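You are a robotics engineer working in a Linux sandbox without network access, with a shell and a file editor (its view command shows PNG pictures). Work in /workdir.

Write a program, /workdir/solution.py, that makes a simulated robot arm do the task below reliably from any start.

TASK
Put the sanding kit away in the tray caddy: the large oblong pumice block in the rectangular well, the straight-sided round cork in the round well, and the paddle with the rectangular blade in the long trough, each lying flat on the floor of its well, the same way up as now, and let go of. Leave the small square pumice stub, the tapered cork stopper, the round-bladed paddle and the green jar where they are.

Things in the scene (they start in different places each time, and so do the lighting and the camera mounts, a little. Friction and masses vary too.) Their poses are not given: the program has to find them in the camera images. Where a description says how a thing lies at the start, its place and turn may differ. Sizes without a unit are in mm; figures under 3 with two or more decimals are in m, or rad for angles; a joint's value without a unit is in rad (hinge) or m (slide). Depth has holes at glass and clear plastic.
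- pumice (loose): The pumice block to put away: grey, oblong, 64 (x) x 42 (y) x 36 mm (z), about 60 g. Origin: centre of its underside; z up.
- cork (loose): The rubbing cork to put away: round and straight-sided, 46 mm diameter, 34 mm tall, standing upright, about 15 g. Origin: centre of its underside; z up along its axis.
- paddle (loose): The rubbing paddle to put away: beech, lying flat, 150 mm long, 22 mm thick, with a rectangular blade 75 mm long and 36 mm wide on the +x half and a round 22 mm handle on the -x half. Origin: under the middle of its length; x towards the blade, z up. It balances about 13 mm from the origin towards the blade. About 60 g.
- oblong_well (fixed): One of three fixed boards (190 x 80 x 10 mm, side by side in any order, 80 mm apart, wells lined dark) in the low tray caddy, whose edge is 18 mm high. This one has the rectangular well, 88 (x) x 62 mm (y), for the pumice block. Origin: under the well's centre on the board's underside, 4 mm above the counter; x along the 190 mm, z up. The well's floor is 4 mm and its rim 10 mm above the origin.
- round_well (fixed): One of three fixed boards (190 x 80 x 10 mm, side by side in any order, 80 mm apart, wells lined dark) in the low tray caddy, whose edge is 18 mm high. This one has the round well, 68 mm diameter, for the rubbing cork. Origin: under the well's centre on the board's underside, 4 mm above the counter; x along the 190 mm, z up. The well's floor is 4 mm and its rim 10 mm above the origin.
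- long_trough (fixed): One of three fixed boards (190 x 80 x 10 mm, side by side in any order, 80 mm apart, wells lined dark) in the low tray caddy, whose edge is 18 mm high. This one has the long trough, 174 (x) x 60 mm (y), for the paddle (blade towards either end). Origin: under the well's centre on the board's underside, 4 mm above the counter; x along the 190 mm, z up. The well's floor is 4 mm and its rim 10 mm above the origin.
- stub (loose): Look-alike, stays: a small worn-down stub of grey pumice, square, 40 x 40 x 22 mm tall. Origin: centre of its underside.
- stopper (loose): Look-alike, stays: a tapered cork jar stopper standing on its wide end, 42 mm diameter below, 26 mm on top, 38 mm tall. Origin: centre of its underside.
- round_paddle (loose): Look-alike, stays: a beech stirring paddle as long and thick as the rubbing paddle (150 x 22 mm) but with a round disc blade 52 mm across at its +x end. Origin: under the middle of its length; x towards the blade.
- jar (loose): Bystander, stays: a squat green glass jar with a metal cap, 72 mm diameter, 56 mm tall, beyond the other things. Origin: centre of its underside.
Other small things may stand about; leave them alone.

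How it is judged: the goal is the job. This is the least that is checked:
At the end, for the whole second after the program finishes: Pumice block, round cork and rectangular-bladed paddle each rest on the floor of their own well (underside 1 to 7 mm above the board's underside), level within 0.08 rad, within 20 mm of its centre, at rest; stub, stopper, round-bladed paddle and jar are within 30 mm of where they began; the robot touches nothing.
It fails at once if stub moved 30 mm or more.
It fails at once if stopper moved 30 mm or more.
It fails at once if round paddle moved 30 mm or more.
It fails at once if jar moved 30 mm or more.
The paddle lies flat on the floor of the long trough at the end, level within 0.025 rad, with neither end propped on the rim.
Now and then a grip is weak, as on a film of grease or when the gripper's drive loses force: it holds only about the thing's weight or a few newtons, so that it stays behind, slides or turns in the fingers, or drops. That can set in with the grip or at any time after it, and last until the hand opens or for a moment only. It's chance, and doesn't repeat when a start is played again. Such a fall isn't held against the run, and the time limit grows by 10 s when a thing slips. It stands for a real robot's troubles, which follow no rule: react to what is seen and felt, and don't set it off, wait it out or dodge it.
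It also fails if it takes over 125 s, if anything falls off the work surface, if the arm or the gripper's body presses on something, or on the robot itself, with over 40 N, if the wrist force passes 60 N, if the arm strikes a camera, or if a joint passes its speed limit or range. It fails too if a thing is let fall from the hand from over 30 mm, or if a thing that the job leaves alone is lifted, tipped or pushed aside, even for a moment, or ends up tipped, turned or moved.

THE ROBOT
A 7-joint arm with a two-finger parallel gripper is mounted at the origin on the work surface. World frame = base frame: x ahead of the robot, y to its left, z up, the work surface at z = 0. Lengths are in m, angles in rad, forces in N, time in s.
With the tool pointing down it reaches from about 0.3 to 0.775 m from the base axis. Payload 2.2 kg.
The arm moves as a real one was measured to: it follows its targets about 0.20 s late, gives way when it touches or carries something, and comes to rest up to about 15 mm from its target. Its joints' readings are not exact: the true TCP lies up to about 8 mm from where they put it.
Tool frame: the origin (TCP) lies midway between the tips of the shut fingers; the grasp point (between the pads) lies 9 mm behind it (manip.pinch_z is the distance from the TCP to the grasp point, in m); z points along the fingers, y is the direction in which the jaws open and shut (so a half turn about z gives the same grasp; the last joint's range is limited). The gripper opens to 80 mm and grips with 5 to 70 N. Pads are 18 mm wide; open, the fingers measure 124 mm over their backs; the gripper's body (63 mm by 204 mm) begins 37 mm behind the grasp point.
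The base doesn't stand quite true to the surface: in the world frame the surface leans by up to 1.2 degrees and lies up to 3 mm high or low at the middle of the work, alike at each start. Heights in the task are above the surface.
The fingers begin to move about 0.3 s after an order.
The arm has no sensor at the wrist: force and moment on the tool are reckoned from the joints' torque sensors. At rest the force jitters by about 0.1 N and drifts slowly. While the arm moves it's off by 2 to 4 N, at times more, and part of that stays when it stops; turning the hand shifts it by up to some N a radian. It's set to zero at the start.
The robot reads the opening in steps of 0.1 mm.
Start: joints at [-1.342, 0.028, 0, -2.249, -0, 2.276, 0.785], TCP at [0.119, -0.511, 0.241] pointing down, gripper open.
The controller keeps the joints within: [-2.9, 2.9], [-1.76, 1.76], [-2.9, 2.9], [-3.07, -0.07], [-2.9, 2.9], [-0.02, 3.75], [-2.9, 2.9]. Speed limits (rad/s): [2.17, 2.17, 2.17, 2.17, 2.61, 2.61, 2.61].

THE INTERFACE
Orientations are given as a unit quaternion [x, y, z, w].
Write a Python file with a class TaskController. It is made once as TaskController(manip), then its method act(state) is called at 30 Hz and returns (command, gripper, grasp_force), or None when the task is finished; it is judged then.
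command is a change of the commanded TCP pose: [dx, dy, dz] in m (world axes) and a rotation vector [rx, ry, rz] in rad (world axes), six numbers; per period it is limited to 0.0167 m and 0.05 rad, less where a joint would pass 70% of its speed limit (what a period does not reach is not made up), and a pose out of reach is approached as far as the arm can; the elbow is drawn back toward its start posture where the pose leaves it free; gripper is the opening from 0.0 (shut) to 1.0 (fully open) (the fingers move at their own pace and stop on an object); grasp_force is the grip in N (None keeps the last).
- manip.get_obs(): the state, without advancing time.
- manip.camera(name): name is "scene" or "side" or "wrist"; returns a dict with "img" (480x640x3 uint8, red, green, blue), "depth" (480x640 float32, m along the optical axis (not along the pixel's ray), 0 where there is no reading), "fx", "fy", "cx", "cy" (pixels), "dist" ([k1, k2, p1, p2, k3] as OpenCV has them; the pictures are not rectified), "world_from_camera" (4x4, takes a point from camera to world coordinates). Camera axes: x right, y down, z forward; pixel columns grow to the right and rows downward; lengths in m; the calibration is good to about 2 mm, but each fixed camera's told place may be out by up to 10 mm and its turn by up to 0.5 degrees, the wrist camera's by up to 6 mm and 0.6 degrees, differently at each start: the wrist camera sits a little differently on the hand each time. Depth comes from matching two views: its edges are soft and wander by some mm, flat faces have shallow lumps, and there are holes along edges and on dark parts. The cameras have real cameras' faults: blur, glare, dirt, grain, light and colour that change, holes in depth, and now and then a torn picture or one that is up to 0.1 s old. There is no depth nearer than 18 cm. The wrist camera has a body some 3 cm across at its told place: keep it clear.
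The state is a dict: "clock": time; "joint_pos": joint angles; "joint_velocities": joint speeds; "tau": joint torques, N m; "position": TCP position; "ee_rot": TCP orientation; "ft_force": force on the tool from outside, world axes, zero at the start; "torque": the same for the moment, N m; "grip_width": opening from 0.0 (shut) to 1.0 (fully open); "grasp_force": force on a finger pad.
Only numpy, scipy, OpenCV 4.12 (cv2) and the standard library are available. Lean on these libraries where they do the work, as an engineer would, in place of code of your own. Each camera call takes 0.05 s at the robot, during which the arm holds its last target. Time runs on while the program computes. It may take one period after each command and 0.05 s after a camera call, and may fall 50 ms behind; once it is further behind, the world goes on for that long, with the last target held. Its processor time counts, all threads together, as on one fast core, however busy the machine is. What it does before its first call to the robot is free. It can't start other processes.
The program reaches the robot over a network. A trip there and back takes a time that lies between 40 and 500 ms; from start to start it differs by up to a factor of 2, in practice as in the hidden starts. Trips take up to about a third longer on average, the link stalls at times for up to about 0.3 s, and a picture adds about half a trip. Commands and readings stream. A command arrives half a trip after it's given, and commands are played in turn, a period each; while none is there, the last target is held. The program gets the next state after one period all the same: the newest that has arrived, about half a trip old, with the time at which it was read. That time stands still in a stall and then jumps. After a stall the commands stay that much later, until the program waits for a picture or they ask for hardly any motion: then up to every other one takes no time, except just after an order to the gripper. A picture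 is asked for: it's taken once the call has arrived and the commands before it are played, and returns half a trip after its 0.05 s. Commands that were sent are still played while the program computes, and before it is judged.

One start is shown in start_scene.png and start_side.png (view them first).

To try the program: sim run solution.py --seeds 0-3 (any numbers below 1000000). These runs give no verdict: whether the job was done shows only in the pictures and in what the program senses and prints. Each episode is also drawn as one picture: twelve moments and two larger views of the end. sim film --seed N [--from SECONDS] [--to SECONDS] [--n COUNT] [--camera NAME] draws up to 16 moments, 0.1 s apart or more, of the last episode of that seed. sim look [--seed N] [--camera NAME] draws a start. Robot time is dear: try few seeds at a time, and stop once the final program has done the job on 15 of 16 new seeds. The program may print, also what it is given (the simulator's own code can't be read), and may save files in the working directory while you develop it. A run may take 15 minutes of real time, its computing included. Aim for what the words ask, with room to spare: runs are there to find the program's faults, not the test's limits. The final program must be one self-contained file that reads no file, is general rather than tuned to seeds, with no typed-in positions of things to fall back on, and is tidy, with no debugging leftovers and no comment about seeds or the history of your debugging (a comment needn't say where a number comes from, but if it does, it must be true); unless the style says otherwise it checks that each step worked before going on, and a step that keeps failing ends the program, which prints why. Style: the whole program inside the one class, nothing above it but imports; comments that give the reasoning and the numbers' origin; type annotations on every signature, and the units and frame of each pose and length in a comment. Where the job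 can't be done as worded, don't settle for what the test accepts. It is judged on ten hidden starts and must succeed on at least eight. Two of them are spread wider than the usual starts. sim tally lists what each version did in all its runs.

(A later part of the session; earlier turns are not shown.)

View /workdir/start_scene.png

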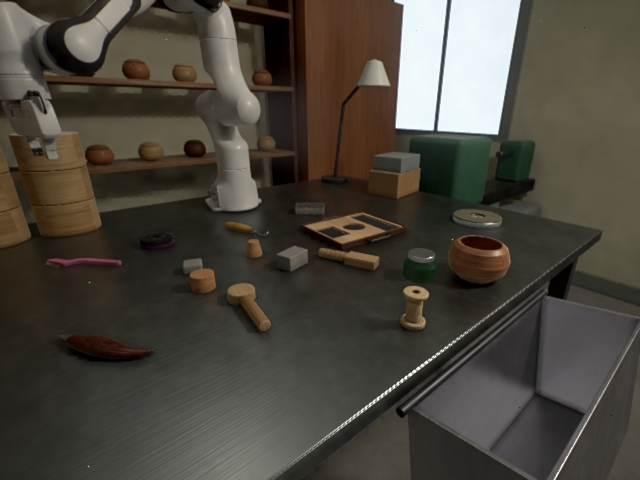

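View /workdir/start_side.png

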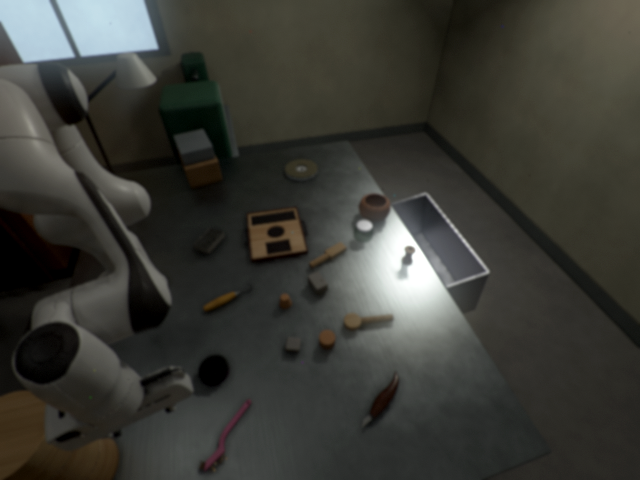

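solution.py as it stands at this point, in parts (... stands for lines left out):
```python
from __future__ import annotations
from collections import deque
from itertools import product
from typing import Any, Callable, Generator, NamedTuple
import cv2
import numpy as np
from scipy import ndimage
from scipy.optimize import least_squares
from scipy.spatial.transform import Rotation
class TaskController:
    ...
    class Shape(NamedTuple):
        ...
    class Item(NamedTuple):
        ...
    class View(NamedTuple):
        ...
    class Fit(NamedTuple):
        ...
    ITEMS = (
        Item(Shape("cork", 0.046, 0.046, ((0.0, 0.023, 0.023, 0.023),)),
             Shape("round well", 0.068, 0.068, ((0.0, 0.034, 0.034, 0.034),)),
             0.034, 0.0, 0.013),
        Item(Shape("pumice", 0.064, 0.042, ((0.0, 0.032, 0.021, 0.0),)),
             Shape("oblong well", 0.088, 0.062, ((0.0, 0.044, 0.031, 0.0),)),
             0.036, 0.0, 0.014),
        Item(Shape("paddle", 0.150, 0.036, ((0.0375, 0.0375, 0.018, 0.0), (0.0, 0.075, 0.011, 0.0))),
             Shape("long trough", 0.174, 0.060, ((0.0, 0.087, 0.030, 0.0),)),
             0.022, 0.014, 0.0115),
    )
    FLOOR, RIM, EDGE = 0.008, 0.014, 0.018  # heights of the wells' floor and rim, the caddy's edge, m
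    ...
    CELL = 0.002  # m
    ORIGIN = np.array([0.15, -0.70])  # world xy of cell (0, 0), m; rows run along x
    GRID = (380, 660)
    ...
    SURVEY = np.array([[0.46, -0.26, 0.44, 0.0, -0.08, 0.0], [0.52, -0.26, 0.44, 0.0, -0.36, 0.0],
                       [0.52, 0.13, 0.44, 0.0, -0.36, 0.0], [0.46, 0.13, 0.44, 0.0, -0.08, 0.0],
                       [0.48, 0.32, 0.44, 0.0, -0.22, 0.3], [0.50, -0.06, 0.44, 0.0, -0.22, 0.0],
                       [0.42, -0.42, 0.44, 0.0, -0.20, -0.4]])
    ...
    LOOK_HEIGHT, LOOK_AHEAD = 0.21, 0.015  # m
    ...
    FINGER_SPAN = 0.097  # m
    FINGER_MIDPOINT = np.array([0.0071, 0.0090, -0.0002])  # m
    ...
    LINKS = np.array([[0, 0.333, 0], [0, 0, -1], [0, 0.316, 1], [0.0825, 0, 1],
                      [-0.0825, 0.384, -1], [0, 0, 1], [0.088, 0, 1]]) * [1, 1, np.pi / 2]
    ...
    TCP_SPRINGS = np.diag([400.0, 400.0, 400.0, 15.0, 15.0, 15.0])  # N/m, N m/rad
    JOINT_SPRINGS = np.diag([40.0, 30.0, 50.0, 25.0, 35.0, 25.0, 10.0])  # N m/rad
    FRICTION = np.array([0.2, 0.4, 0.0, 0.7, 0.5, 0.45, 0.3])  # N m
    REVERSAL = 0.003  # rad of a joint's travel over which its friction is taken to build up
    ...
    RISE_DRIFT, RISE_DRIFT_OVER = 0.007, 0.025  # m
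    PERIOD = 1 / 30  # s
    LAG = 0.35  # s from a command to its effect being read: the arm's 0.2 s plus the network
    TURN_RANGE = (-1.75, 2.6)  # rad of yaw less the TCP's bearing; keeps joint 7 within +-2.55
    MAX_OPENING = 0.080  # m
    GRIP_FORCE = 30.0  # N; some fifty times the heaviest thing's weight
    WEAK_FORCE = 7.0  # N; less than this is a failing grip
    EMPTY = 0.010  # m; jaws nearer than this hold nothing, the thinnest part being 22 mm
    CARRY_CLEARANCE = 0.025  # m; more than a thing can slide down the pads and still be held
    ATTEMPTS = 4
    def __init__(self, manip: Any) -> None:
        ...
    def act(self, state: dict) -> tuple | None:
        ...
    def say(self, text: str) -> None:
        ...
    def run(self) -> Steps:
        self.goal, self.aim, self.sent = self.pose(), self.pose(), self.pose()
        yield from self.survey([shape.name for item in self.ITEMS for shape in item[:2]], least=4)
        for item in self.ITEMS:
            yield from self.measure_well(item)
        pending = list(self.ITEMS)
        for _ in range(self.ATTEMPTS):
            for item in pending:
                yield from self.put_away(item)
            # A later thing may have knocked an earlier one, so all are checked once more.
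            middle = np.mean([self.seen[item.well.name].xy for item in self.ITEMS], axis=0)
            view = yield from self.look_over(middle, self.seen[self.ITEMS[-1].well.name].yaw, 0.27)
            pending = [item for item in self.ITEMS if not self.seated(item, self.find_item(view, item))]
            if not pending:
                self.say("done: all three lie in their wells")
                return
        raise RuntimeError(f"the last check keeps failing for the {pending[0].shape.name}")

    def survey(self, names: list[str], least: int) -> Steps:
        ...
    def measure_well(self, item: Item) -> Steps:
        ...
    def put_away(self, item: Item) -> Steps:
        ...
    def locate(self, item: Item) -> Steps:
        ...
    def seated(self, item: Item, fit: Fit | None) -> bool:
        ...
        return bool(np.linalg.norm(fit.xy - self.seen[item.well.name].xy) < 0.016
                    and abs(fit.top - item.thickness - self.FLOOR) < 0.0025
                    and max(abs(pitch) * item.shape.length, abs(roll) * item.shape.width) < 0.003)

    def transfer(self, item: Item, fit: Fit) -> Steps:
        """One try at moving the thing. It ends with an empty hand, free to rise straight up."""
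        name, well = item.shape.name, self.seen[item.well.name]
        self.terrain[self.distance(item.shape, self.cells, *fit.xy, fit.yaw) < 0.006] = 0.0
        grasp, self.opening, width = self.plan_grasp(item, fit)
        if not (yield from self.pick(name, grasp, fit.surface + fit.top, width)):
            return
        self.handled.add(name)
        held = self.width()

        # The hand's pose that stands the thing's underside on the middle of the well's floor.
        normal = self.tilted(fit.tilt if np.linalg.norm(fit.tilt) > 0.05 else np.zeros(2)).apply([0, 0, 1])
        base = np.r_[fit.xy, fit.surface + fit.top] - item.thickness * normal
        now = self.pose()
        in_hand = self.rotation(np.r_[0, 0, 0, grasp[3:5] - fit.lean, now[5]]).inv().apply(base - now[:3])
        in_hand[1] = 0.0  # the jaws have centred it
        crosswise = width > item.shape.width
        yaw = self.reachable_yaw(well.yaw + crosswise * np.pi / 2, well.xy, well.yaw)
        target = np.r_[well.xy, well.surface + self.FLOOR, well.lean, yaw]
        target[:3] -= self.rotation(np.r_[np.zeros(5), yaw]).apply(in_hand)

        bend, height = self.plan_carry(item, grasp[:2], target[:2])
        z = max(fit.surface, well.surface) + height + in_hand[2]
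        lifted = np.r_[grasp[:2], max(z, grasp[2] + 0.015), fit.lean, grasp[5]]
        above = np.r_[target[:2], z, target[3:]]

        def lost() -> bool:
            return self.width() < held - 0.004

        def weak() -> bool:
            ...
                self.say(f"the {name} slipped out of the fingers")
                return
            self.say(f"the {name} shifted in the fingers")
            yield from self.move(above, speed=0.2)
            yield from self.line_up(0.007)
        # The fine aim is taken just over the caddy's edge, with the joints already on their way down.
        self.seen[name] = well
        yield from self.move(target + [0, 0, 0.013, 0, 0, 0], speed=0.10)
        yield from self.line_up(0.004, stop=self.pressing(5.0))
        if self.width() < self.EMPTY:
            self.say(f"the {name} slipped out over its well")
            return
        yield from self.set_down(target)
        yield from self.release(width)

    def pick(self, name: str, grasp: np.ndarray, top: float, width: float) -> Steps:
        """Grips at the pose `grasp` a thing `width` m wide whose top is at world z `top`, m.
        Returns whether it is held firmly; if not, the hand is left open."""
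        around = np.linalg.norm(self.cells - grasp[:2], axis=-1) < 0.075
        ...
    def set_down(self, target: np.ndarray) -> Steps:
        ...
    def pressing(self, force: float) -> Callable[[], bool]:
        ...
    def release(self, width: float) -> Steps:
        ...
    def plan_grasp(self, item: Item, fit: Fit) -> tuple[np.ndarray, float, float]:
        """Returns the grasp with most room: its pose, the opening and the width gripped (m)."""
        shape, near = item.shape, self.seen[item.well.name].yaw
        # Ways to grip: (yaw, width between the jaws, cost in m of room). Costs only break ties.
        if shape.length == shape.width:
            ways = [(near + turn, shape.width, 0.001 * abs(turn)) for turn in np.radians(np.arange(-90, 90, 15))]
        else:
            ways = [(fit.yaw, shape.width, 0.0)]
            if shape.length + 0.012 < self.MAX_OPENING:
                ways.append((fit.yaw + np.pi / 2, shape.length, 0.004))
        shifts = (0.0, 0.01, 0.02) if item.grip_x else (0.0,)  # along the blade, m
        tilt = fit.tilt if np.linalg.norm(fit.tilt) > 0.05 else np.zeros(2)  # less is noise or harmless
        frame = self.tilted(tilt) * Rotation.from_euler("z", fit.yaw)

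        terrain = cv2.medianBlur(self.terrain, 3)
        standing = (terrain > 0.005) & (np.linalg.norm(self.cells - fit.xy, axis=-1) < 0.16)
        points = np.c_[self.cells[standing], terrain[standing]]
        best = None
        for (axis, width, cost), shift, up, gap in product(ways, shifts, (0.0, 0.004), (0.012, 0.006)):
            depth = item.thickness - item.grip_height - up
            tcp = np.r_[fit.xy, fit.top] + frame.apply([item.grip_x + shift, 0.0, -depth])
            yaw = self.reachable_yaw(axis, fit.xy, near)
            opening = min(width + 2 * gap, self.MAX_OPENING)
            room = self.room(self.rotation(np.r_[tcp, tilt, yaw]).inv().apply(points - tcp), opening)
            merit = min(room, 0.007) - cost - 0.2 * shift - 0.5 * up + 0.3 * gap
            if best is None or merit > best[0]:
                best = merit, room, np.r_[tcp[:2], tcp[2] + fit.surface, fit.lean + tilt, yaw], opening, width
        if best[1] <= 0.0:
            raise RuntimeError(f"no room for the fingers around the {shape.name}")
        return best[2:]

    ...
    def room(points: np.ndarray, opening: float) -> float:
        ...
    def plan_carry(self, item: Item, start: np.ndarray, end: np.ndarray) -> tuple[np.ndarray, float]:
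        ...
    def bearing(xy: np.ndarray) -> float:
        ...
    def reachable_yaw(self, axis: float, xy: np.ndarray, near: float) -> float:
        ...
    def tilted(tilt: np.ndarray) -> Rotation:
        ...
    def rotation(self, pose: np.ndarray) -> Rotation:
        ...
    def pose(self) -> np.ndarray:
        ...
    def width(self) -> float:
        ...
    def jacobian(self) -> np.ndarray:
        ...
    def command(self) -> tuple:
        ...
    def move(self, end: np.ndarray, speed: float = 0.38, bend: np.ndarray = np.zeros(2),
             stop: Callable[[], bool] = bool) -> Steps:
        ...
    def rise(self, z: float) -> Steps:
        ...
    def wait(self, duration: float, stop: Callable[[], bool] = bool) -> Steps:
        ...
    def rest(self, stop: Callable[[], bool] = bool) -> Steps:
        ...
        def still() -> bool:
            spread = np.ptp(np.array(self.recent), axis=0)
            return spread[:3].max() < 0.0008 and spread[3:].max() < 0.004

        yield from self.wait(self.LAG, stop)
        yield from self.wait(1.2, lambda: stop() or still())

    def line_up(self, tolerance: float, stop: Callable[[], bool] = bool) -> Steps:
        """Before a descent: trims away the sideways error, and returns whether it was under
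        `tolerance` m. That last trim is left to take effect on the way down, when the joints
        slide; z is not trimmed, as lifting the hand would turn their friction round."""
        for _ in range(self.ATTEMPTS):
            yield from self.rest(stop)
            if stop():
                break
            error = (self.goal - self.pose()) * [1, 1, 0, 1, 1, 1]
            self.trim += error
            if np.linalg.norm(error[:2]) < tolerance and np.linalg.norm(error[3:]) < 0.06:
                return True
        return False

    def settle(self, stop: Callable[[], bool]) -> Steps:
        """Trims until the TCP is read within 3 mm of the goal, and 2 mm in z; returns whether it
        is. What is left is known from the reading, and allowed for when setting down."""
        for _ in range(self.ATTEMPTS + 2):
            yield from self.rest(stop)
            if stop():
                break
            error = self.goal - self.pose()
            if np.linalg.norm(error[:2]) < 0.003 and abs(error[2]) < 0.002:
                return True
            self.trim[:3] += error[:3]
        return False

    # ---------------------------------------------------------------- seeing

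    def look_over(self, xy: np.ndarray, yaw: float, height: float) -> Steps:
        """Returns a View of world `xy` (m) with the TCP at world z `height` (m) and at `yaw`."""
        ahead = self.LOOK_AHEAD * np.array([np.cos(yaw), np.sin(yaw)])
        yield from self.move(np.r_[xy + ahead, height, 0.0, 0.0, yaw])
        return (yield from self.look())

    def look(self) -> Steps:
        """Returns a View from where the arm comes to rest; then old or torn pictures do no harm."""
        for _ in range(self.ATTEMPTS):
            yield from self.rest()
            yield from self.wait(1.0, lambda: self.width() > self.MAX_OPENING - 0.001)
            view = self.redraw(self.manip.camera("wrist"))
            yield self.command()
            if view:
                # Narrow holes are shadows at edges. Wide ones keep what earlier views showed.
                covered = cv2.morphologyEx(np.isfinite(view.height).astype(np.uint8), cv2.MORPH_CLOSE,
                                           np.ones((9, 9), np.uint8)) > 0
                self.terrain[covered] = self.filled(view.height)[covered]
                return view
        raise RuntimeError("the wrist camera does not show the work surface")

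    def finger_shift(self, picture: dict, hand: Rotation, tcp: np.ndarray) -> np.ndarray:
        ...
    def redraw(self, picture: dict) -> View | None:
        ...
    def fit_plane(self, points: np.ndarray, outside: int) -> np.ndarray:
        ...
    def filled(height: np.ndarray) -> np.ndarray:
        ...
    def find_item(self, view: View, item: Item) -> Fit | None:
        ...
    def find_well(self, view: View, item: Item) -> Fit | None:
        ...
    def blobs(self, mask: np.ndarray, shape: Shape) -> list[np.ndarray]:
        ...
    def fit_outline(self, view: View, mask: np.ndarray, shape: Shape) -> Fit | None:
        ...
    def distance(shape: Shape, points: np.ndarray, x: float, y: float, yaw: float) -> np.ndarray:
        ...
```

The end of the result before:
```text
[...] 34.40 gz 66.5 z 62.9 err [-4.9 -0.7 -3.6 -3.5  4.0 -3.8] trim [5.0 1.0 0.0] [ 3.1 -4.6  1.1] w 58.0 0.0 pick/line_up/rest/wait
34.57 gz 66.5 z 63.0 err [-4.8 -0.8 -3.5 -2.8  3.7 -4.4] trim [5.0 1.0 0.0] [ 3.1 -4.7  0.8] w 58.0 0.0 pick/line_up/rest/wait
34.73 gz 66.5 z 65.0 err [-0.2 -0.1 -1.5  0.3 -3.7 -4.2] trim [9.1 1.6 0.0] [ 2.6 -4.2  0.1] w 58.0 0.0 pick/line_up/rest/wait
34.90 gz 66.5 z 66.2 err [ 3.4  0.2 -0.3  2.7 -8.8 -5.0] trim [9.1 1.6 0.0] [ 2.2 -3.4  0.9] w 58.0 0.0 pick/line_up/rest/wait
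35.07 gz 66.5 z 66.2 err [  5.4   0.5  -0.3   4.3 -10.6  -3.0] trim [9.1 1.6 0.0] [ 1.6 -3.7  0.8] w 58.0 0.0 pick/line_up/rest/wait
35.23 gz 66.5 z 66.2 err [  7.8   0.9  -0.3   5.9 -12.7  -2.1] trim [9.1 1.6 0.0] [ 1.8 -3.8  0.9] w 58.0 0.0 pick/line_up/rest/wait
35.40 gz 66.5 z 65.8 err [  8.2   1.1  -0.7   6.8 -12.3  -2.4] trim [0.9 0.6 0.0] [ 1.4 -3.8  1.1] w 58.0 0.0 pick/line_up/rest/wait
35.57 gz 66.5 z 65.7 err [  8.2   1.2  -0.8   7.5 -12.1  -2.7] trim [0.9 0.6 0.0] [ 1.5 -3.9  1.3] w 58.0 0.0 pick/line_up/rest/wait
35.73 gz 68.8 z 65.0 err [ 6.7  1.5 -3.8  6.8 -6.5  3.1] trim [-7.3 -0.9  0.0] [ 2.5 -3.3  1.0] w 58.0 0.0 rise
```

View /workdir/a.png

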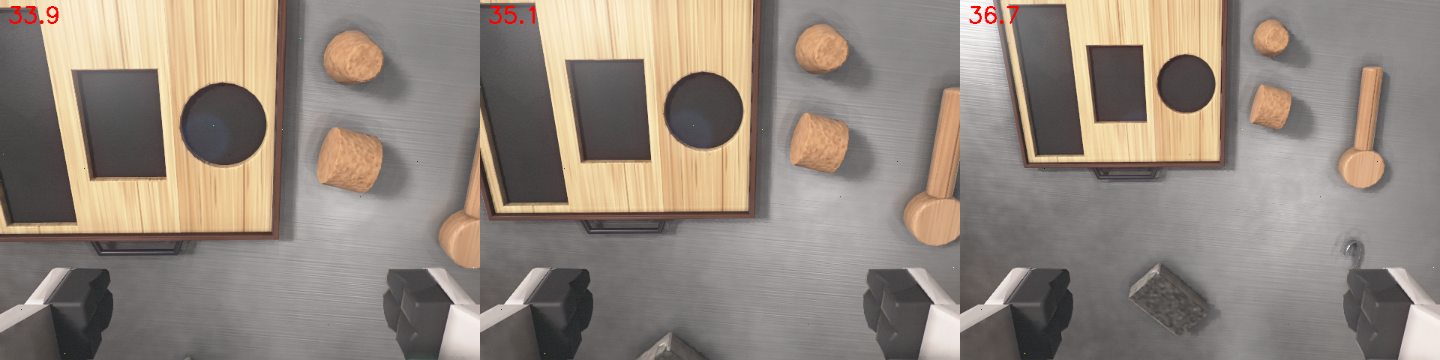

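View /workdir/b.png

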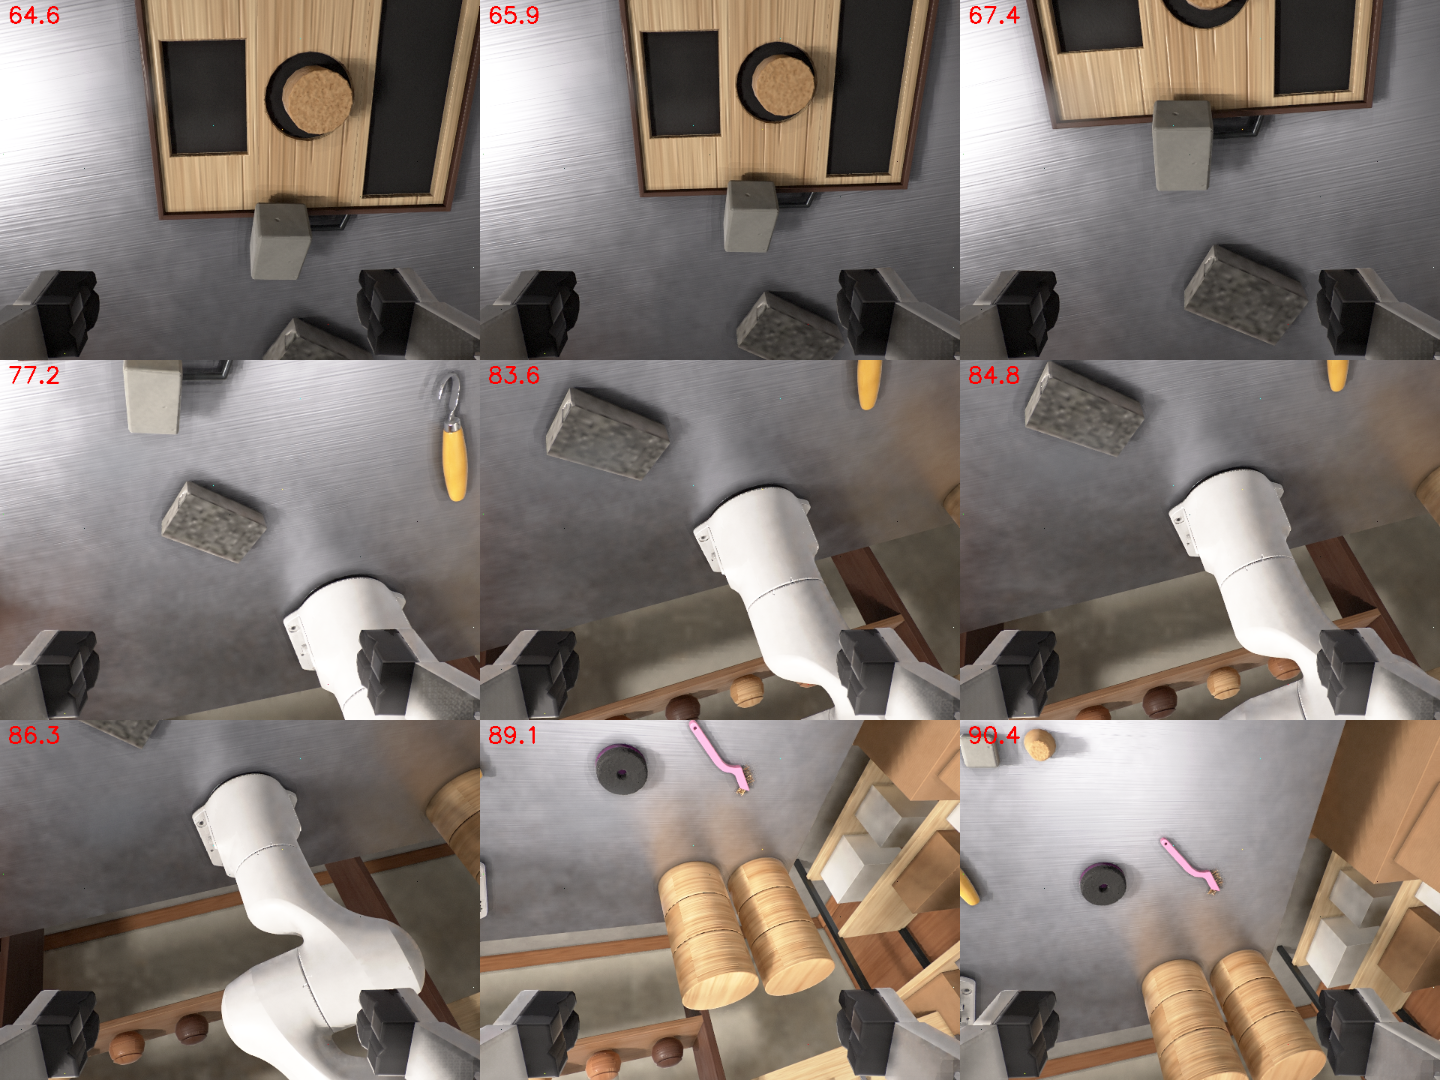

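```bash
cd /workdir; python - <<'E'
import pickle,numpy as np,glob
np.set_printoptions(precision=2,suppress=True)
log=pickle.load(open('data/r_1799219716.277.pkl','rb'))[1]
for s in [s for s in log if 67.4<s['clock']<74][::15]: print(s['pose'],s['joint_pos'])
Q=np.vstack([[s['joint_pos'] for s in pickle.load(open(f,'rb'))[1]] for f in sorted(glob.glob('data/r_*'))[:-1]]); print(Q.min(0),Q.max(0))
E
```

```text
[ 0.39  0.19  0.21 -0.01  0.   -0.18] [ 0.39 -0.16  0.06 -2.57  0.    2.4   1.41]
[ 0.4   0.19  0.19 -0.01 -0.09 -0.19] [ 0.39 -0.14  0.06 -2.63 -0.07  2.56  1.49]
[ 0.39  0.19  0.12 -0.06 -0.3  -0.19] [ 0.29  0.02  0.09 -2.72 -0.89  2.93  2.21]
[ 0.39  0.19  0.12 -0.05 -0.31 -0.2 ] [ 0.29  0.04  0.07 -2.71 -0.97  2.95  2.29]
[ 0.39  0.19  0.12 -0.05 -0.37 -0.2 ] [ 0.32  0.05  0.04 -2.69 -1.18  2.95  2.49]
[ 0.39  0.19  0.12 -0.05 -0.4  -0.19] [ 0.34  0.05  0.02 -2.68 -1.3   2.95  2.59]
[ 0.39  0.19  0.12 -0.05 -0.41 -0.2 ] [ 0.35  0.05  0.01 -2.67 -1.38  2.95  2.67]
[ 0.39  0.19  0.12 -0.04 -0.44 -0.2 ] [ 0.36  0.06  0.   -2.66 -1.48  2.95  2.78]
[ 0.39  0.2   0.11 -0.04 -0.45 -0.19] [ 0.31  0.09  0.05 -2.64 -1.57  2.95  2.86]
[ 0.39  0.2   0.1  -0.04 -0.43 -0.19] [ 0.03  0.15  0.33 -2.61 -1.59  2.91  2.87]
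[ 0.39  0.19  0.09 -0.08 -0.43 -0.17] [-0.15  0.18  0.53 -2.61 -1.63  2.83  2.87]
[ 0.38  0.19  0.07 -0.08 -0.39 -0.18] [-0.34  0.27  0.69 -2.61 -1.67  2.78  2.88]
[ 0.38  0.18  0.05 -0.1  -0.38 -0.16] [-0.49  0.37  0.84 -2.6  -1.73  2.67  2.88]
[ 0.38  0.18  0.05 -0.1  -0.38 -0.17] [-0.51  0.39  0.87 -2.6  -1.74  2.66  2.88]
[-1.34 -0.36 -0.51 -2.87 -0.19  1.87 -1.23] [ 0.63  0.96  0.47 -1.36  0.23  3.02  2.02]
```

```bash
cd /workdir; python - <<'E'
s=open('solution.py').read()
def rep(a,b,n=1):
    global s
    assert s.count(a)==n,(a,s.count(a))
    s=s.replace(a,b)
def cut(a,b,new):
    global s
    i=s.index(a); j=s.index(b,i); s=s[:i]+new+s[j:]
rep("        self.terrain[self.distance(item.shape, self.cells, *fit.xy, fit.yaw) < 0.006] = 0.0\n",
"""        tilt = np.linalg.norm(fit.tilt)
        outline = self.distance(item.shape, self.cells, *fit.xy, fit.yaw)
        self.terrain[outline < 0.006 + tilt * item.thickness] = 0.0  # it is no obstacle to itself
""")
cut("        # The hand's pose that stands","        lifted =","""        # The hand's pose that brings the thing's centre to where it will be in the well.
        centre = np.r_[fit.xy, fit.surface + fit.top] - self.tilted(fit.tilt).apply([0, 0, item.thickness / 2])
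        now = self.pose()
        in_hand = self.rotation(np.r_[np.zeros(5), now[5]]).inv().apply(centre - now[:3])  # tool, m
        in_hand[1] = 0.0  # the jaws have centred it
        crosswise = width > item.shape.width
        yaw = self.reachable_yaw(well.yaw + crosswise * np.pi / 2, well.xy, well.yaw)
        target = np.r_[well.xy, well.surface + self.FLOOR + item.thickness / 2, well.lean, yaw]
        target[:3] -= self.rotation(np.r_[np.zeros(5), yaw]).apply(in_hand)

        bend, height = self.plan_carry(item, grasp[:2], target[:2])
        droop = tilt * item.shape.length / 2  # of the low end of a thing picked up askew, m
        z = max(fit.surface, well.surface) + height + droop + item.thickness / 2 + in_hand[2]
""")
rep("max(z, grasp[2] + 0.015), fit.lean, grasp[5]]","max(z, grasp[2] + 0.015), grasp[3:]]")
rep("target + [0, 0, 0.013, 0, 0, 0]","target + [0, 0, 0.013 + droop, 0, 0, 0]")
rep('''        """Returns the grasp with most room: its pose, the opening and the width gripped (m)."""''',
'''        """Returns the grasp with most room: its pose, the opening and the width gripped (m).

        The hand stays upright even for a thing that leans on the caddy after a fall: tilting it
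        near the base would stretch the wrist straight, and the thing drops flat in its well.
        """''')
cut("        tilt = fit.tilt if","\n        terrain = cv2",'''        frame = self.tilted(fit.tilt) * Rotation.from_euler("z", fit.yaw)
''')
rep('''            opening = min(width + 2 * gap, self.MAX_OPENING)
            room = self.room(self.rotation(np.r_[tcp, tilt, yaw])''','''            overhang = depth * abs(fit.tilt @ [np.cos(yaw), np.sin(yaw)])  # of a leaning top, toward a jaw
            opening = min(width + 2 * (gap + overhang), self.MAX_OPENING)
            room = self.room(self.rotation(np.r_[tcp, 0, 0, yaw])''')
rep("fit.lean + tilt, yaw]","fit.lean, yaw]")
cut("    def line_up(","    # ---------------------------------------------------------------- seeing",'''    def line_up(self, tolerance: float, stop: Callable[[], bool] = bool) -> Steps:
        """Before a descent: trims away the sideways error, and returns whether it was under
        `tolerance` m. That last trim is left to take effect on the way down, when the joints
        slide; z is not trimmed, as lifting the hand would turn their friction round."""
        for _ in range(self.ATTEMPTS):
            yield from self.rest(stop)
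            error = self.goal - self.pose()
            if stop() or self.astray(error):
                break
            self.trim += error * [1, 1, 0, 1, 1, 1]
            if np.linalg.norm(error[:2]) < tolerance:
                return True
            yield from self.wait(self.LAG, stop)  # a small step is slow to overcome friction
        return False

    def settle(self, stop: Callable[[], bool]) -> Steps:
        """Trims until the TCP is read within 3 mm of the goal, and 2 mm in z; returns whether it
        is. What is left is known from the reading, and allowed for when setting down."""
        for _ in range(self.ATTEMPTS + 1):
            yield from self.rest(stop)
            error = self.goal - self.pose()
            if stop() or self.astray(error):
                break
            if np.linalg.norm(error[:2]) < 0.003 and abs(error[2]) < 0.002:
                return True
            self.trim[:3] += 0.8 * error[:3]
            yield from self.wait(self.LAG / 2, stop)
        return False

    @staticmethod
    def astray(error: np.ndarray) -> bool:
        """Whether a pose error at rest is more than friction and sag (up to 15 mm) can explain."""
        return bool(np.linalg.norm(error[:3]) > 0.02 or np.linalg.norm(error[3:]) > 0.08)

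''')
rep('''        for _ in range(self.ATTEMPTS):
            yield from self.rest()
''','''        yield from self.rest()
        if self.astray(self.goal - self.pose()):
            # The interface dropped some motion at a joint's limit, so it is ordered again.
            end, self.goal, self.sent = self.goal, self.pose(), self.pose()
            yield from self.move(end)
            yield from self.rest()
        for _ in range(self.ATTEMPTS):
''')
rep('''                return view
''','''                return view
            yield from self.wait(self.LAG)
''')
rep('''        yield from self.line_up(0.004, stop=self.pressing(5.0))
        if self.width() < self.EMPTY:
            self.say(f"the {name} slipped out over its well")
            return
''','''        yield from self.line_up(0.005, stop=self.pressing(5.0))
        if self.width() < self.EMPTY:
            self.say(f"the {name} slipped out over its well")
            return
        if self.astray(self.goal - self.pose()):
            raise RuntimeError(f"the hand cannot get the {name} down to the {item.well.name}")
''')
open('solution.py','w').write(s)
E
cat > pr3.py <<'E'

Dev=TaskController
class TaskController(Dev):
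    def run(s):
        s.goal,s.aim,s.sent=s.pose(),s.pose(),s.pose()
        yield from s.move(np.array([0.4,-0.1,0.25,0,0,0]))
        for xy,yaw,z in [((0.36,-0.06),1.0,0.05),((0.32,-0.02),-1.0,0.04),((0.30,0.03),0.0,0.035),((0.76,-0.12),0.0,0.10)]:
            b=s.bearing(xy); lean=0.025*np.array([np.sin(b),-np.cos(b)])+[0.008,0]
            yield from s.move(np.r_[xy,0.21,0,0,yaw]); yield from s.rest()
            print('look',(s.pose()-s.goal).round(3),s.state['joint_pos'].round(2))
            yield from s.move(np.r_[xy,z+0.03,lean,yaw]); ok=yield from s.line_up(0.007)
            yield from s.move(np.r_[xy,z,lean,yaw],speed=0.08); ok2=yield from s.settle(s.pressing(8))
            yield from s.wait(1.0)
            print(ok,ok2,(s.pose()-s.goal).round(3),s.state['joint_pos'].round(2))
            yield from s.rise(0.21)
E
cat solution.py tail.py pr3.py > dev_p.py; sim run dev_p.py --seeds 2;  cat solution.py tail.py inj.py > dev_inj.py; sim run dev_inj.py --seeds 10-11
```

```text
seed 2: ran (33.38 s)
  peaks (forces smoothed over 0.04 s; joint_speed as a share of its limit): {'wrist_N': 1.75, 'joint_speed': 0.68}
  printed:
    look [ 0.     0.001 -0.003  0.003  0.008 -0.008] [-0.26 -0.38  0.11 -2.79  0.06  2.4  -0.42]
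    True True [ 0.002 -0.    -0.002 -0.003  0.003  0.01 ] [-0.21  0.16  0.04 -2.82 -0.01  3.   -0.39]
    look [ 0.     0.    -0.002 -0.001  0.003  0.008] [-0.43 -0.58  0.42 -2.91  0.32  2.34  1.48]
    True True [ 0.002 -0.    -0.001 -0.001  0.004 -0.007] [-0.4   0.15  0.21 -2.93 -0.42  3.09  2.03]
    look [ 0.001 -0.    -0.026 -0.005 -0.002 -0.005] [-0.14 -0.57  0.31 -2.99  0.25  2.43  0.72]
    True True [ 0.     0.001 -0.001  0.005 -0.    -0.007] [-0.05  0.14  0.07 -3.   -0.23  3.16  1.04]
    look [ 0.005  0.001 -0.049 -0.016 -0.001  0.002] [-0.23  0.92  0.13 -1.07 -0.13  1.99  0.69]
    False False [ 0.004  0.001 -0.048 -0.015  0.006 -0.019] [-0.18  1.06  0.04 -1.1  -0.05  2.18  0.67]
    /workdir/data/r_1799219838.623.pkl
seed 2 drawn, picture: /workdir/pics/film_16_2.png
1 run
seed 10: ran (102.47 s, 1.31 s of it while the program computed)
  peaks (forces smoothed over 0.04 s; joint_speed as a share of its limit): {'wrist_N': 8.41, 'joint_speed': 0.37}
  printed:
    [ 17.5 s] grasp [ 0.53  -0.404  0.015 -0.01  -0.018 -0.12 ] (np.float64(0.07006408719501846), 0.046) fit [ 0.53  -0.404] 1.00 top 0.0342 [0.002 0.003]
    [ 21.6 s] carry [-0.202 -0.123] 0.045 w 0.0446 F 30.0
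    [ 26.8 s] INJECT
    [ 28.4 s] the cork slipped out of the fingers
    [ 32.5 s] the cork is not in its well yet, trying again
    [ 32.5 s] grasp [ 0.455  0.091  0.026  0.006 -0.028 -0.644] (np.float64(0.07605765677185816), 0.046) fit [0.454 0.088] 1.00 top 0.0455 [ 0.16  -0.027]
    [ 37.1 s] carry [0.009 0.012] 0.044 w 0.0460 F 28.6
    [ 40.0 s] target [ 0.4996  0.1514  0.021   0.0082 -0.0281 -0.1205] F [-1.6 -2.8 -0.8]
    [ 40.9 s] release pose [ 0.4985  0.1508  0.024   0.0039 -0.0295 -0.1195] F [-5.6 -3.4 11.2] gf 28.1
    [ 43.9 s] the cork lies in its well, 2.8 mm off centre
    [ 46.1 s] grasp [ 0.527 -0.158  0.016 -0.005 -0.029 -0.952] (np.float64(0.06604879097982976), 0.042) fit [ 0.527 -0.158] 1.00 top 0.0362 [-0.004 -0.001]
    [ 49.9 s] carry [-0.178  0.07 ] 0.068 w 0.0416 F 29.9
    [ 53.8 s] INJECT
    [ 55.3 s] the pumice slipped out of the fingers
    [ 60.4 s] the pumice is not in its well yet, trying again
    [ 60.4 s] grasp [ 0.386  0.199  0.027  0.012 -0.028 -0.232] (np.float64(0.06786765936783626), 0.042) fit [0.377 0.2  ] 0.98 top 0.0468 [-0.055 -0.42 ]
    [ 64.6 s] carry [0.021 0.025] 0.069 w 0.0418 F 29.7
    [ 68.6 s] target [ 0.5129  0.2311  0.0229  0.0107 -0.0288 -0.1239] F [-1.4 -2.7  0.6]
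    [ 69.8 s] release pose [ 0.5117  0.2319  0.0343  0.0121 -0.0287 -0.1217] F [-1.5 -3.6  8.4] gf 29.6
    [ 72.6 s] the pumice lies in its well, 0.9 mm off centre
    [ 75.7 s] grasp [ 0.558 -0.281  0.013 -0.007 -0.02   0.193] (np.float64(0.060030512922792684), 0.036) fit [ 0.572 -0.278] 0.98 top 0.0218 [-0.003  0.006]
    [ 79.3 s] carry [ 0.07  -0.058] 0.069 w 0.0356 F 30.0
    [ 82.7 s] INJECT
    [ 84.2 s] the paddle slipped out of the fingers
    [ 86.5 s] the paddle is not in its well yet, trying again
    [ 86.5 s] grasp [ 0.487  0.069  0.027  0.006 -0.028 -0.243] (np.float64(0.048013039167008456), 0.036) fit [0.5   0.066] 0.99 top 0.0327 [-0.007 -0.033]
    [ 92.2 s] carry [0. 0.] 0.069 w 0.0353 F 30.0
    [ 95.3 s] target [ 0.4739  0.073   0.0253  0.0052 -0.0277 -0.1194] F [ 1.1 -2.  -0.9]
    [ 96.2 s] release pose [ 0.4732  0.0735  0.0259  0.0057 -0.028  -0.1183] F [ 0.2 -1.6  2.8] gf 30.0
    [ 99.4 s] the paddle lies in its well, 3.3 mm off centre
    [100.8 s] done: all three lie in their wells
    /workdir/data/r_1799219980.980.pkl
seed 11: ran (83.72 s, 1.01 s of it while the program computed)
  peaks (forces smoothed over 0.04 s; joint_speed as a share of its limit): {'wrist_N': 6.72, 'joint_speed': 0.46}
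  printed:
    [ 15.8 s] grasp [ 0.529 -0.243  0.014 -0.019 -0.018 -0.173] (np.float64(0.07000224384261423), 0.046) fit [ 0.529 -0.243] 1.00 top 0.0343 [-0.002 -0.012]
    [ 19.4 s] carry [ 0.126 -0.113] 0.049 w 0.0446 F 30.0
    [ 23.6 s] INJECT
    [ 25.1 s] the cork slipped out of the fingers
    [ 28.4 s] the cork is not in its well yet, trying again
    [ 28.4 s] grasp [ 0.609  0.161  0.029 -0.007 -0.025 -0.173] (np.float64(0.07989310692451088), 0.046) fit [0.608 0.157] 1.00 top 0.0468 [ 0.231 -0.046]
    [ 31.9 s] carry [0. 0.] 0.044 w 0.0478 F 28.6
    [ 34.7 s] target [ 0.5954  0.2207  0.022  -0.0043 -0.0257 -0.1726] F [1.1 0.7 0.4]
    [ 35.5 s] release pose [ 0.5941  0.22    0.0263 -0.0048 -0.0237 -0.174 ] F [ 0.2  0.2 10. ] gf 28.8
    [ 38.2 s] the cork lies in its well, 0.2 mm off centre
    [ 40.5 s] grasp [ 0.548 -0.069  0.015 -0.014 -0.028  0.522] (np.float64(0.06607860366766877), 0.042) fit [ 0.548 -0.069] 1.00 top 0.0363 [ 0.001 -0.005]
    [ 44.0 s] carry [-0.004 -0.026] 0.044 w 0.0416 F 30.0
    [ 44.9 s] INJECT
    [ 46.3 s] the pumice slipped out of the fingers
    [ 50.4 s] the pumice is not in its well yet, trying again
    [ 50.4 s] grasp [ 0.564 -0.051  0.015 -0.014 -0.026  0.297] (np.float64(0.06626000676460313), 0.042) fit [ 0.564 -0.051] 1.00 top 0.0363 [-0.004 -0.007]
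    [ 54.0 s] carry [-0.001 -0.023] 0.044 w 0.0416 F 30.0
    [ 54.2 s] the grip on the pumice gave way in the lift
    [ 54.7 s] target [ 0.5637 -0.0506  0.0154 -0.0143 -0.0262  0.2973] F [ 2.5  1.4 -0.9]
    [ 55.1 s] release pose [ 0.5675 -0.0503  0.0165 -0.0096 -0.0302  0.2947] F [0.9 1.7 7.9] gf 30.0
    [ 57.9 s] the pumice is not in its well yet, trying again
    [ 57.9 s] grasp [ 0.565 -0.052  0.015 -0.014 -0.027  0.295] (np.float64(0.06606558329736809), 0.042) fit [ 0.565 -0.052] 1.00 top 0.0363 [-0.    -0.004]
    [ 61.5 s] carry [ 0. -0.] 0.045 w 0.0416 F 29.9
    [ 64.8 s] target [ 0.5665  0.0621  0.0221 -0.009  -0.0244 -0.173 ] F [1.1 1.3 0.1]
    [ 65.7 s] release pose [ 0.5653  0.0622  0.0224 -0.0047 -0.0226 -0.175 ] F [-2.6 -1.5  9.6] gf 29.9
    [ 68.9 s] the pumice lies in its well, 1.7 mm off centre
    [ 70.8 s] grasp [ 0.555 -0.16   0.012 -0.018 -0.023  0.168] (np.float64(0.060002875657204094), 0.036) fit [ 0.541 -0.163] 0.97 top 0.0218 [ 0.002 -0.013]
    [ 74.3 s] carry [-0.008 -0.06 ] 0.071 w 0.0356 F 30.0
    [ 77.2 s] INJECT
    [ 79.1 s] the paddle slipped out over its well
    [ 81.1 s] the paddle lies in its well, 10.1 mm off centre
    [ 82.3 s] done: all three lie in their wells
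    /workdir/data/r_1799219962.925.pkl
seed 10 drawn, picture: /workdir/pics/film_18_10.png
seed 11 drawn, picture: /workdir/pics/film_18_11.png
2 run
```

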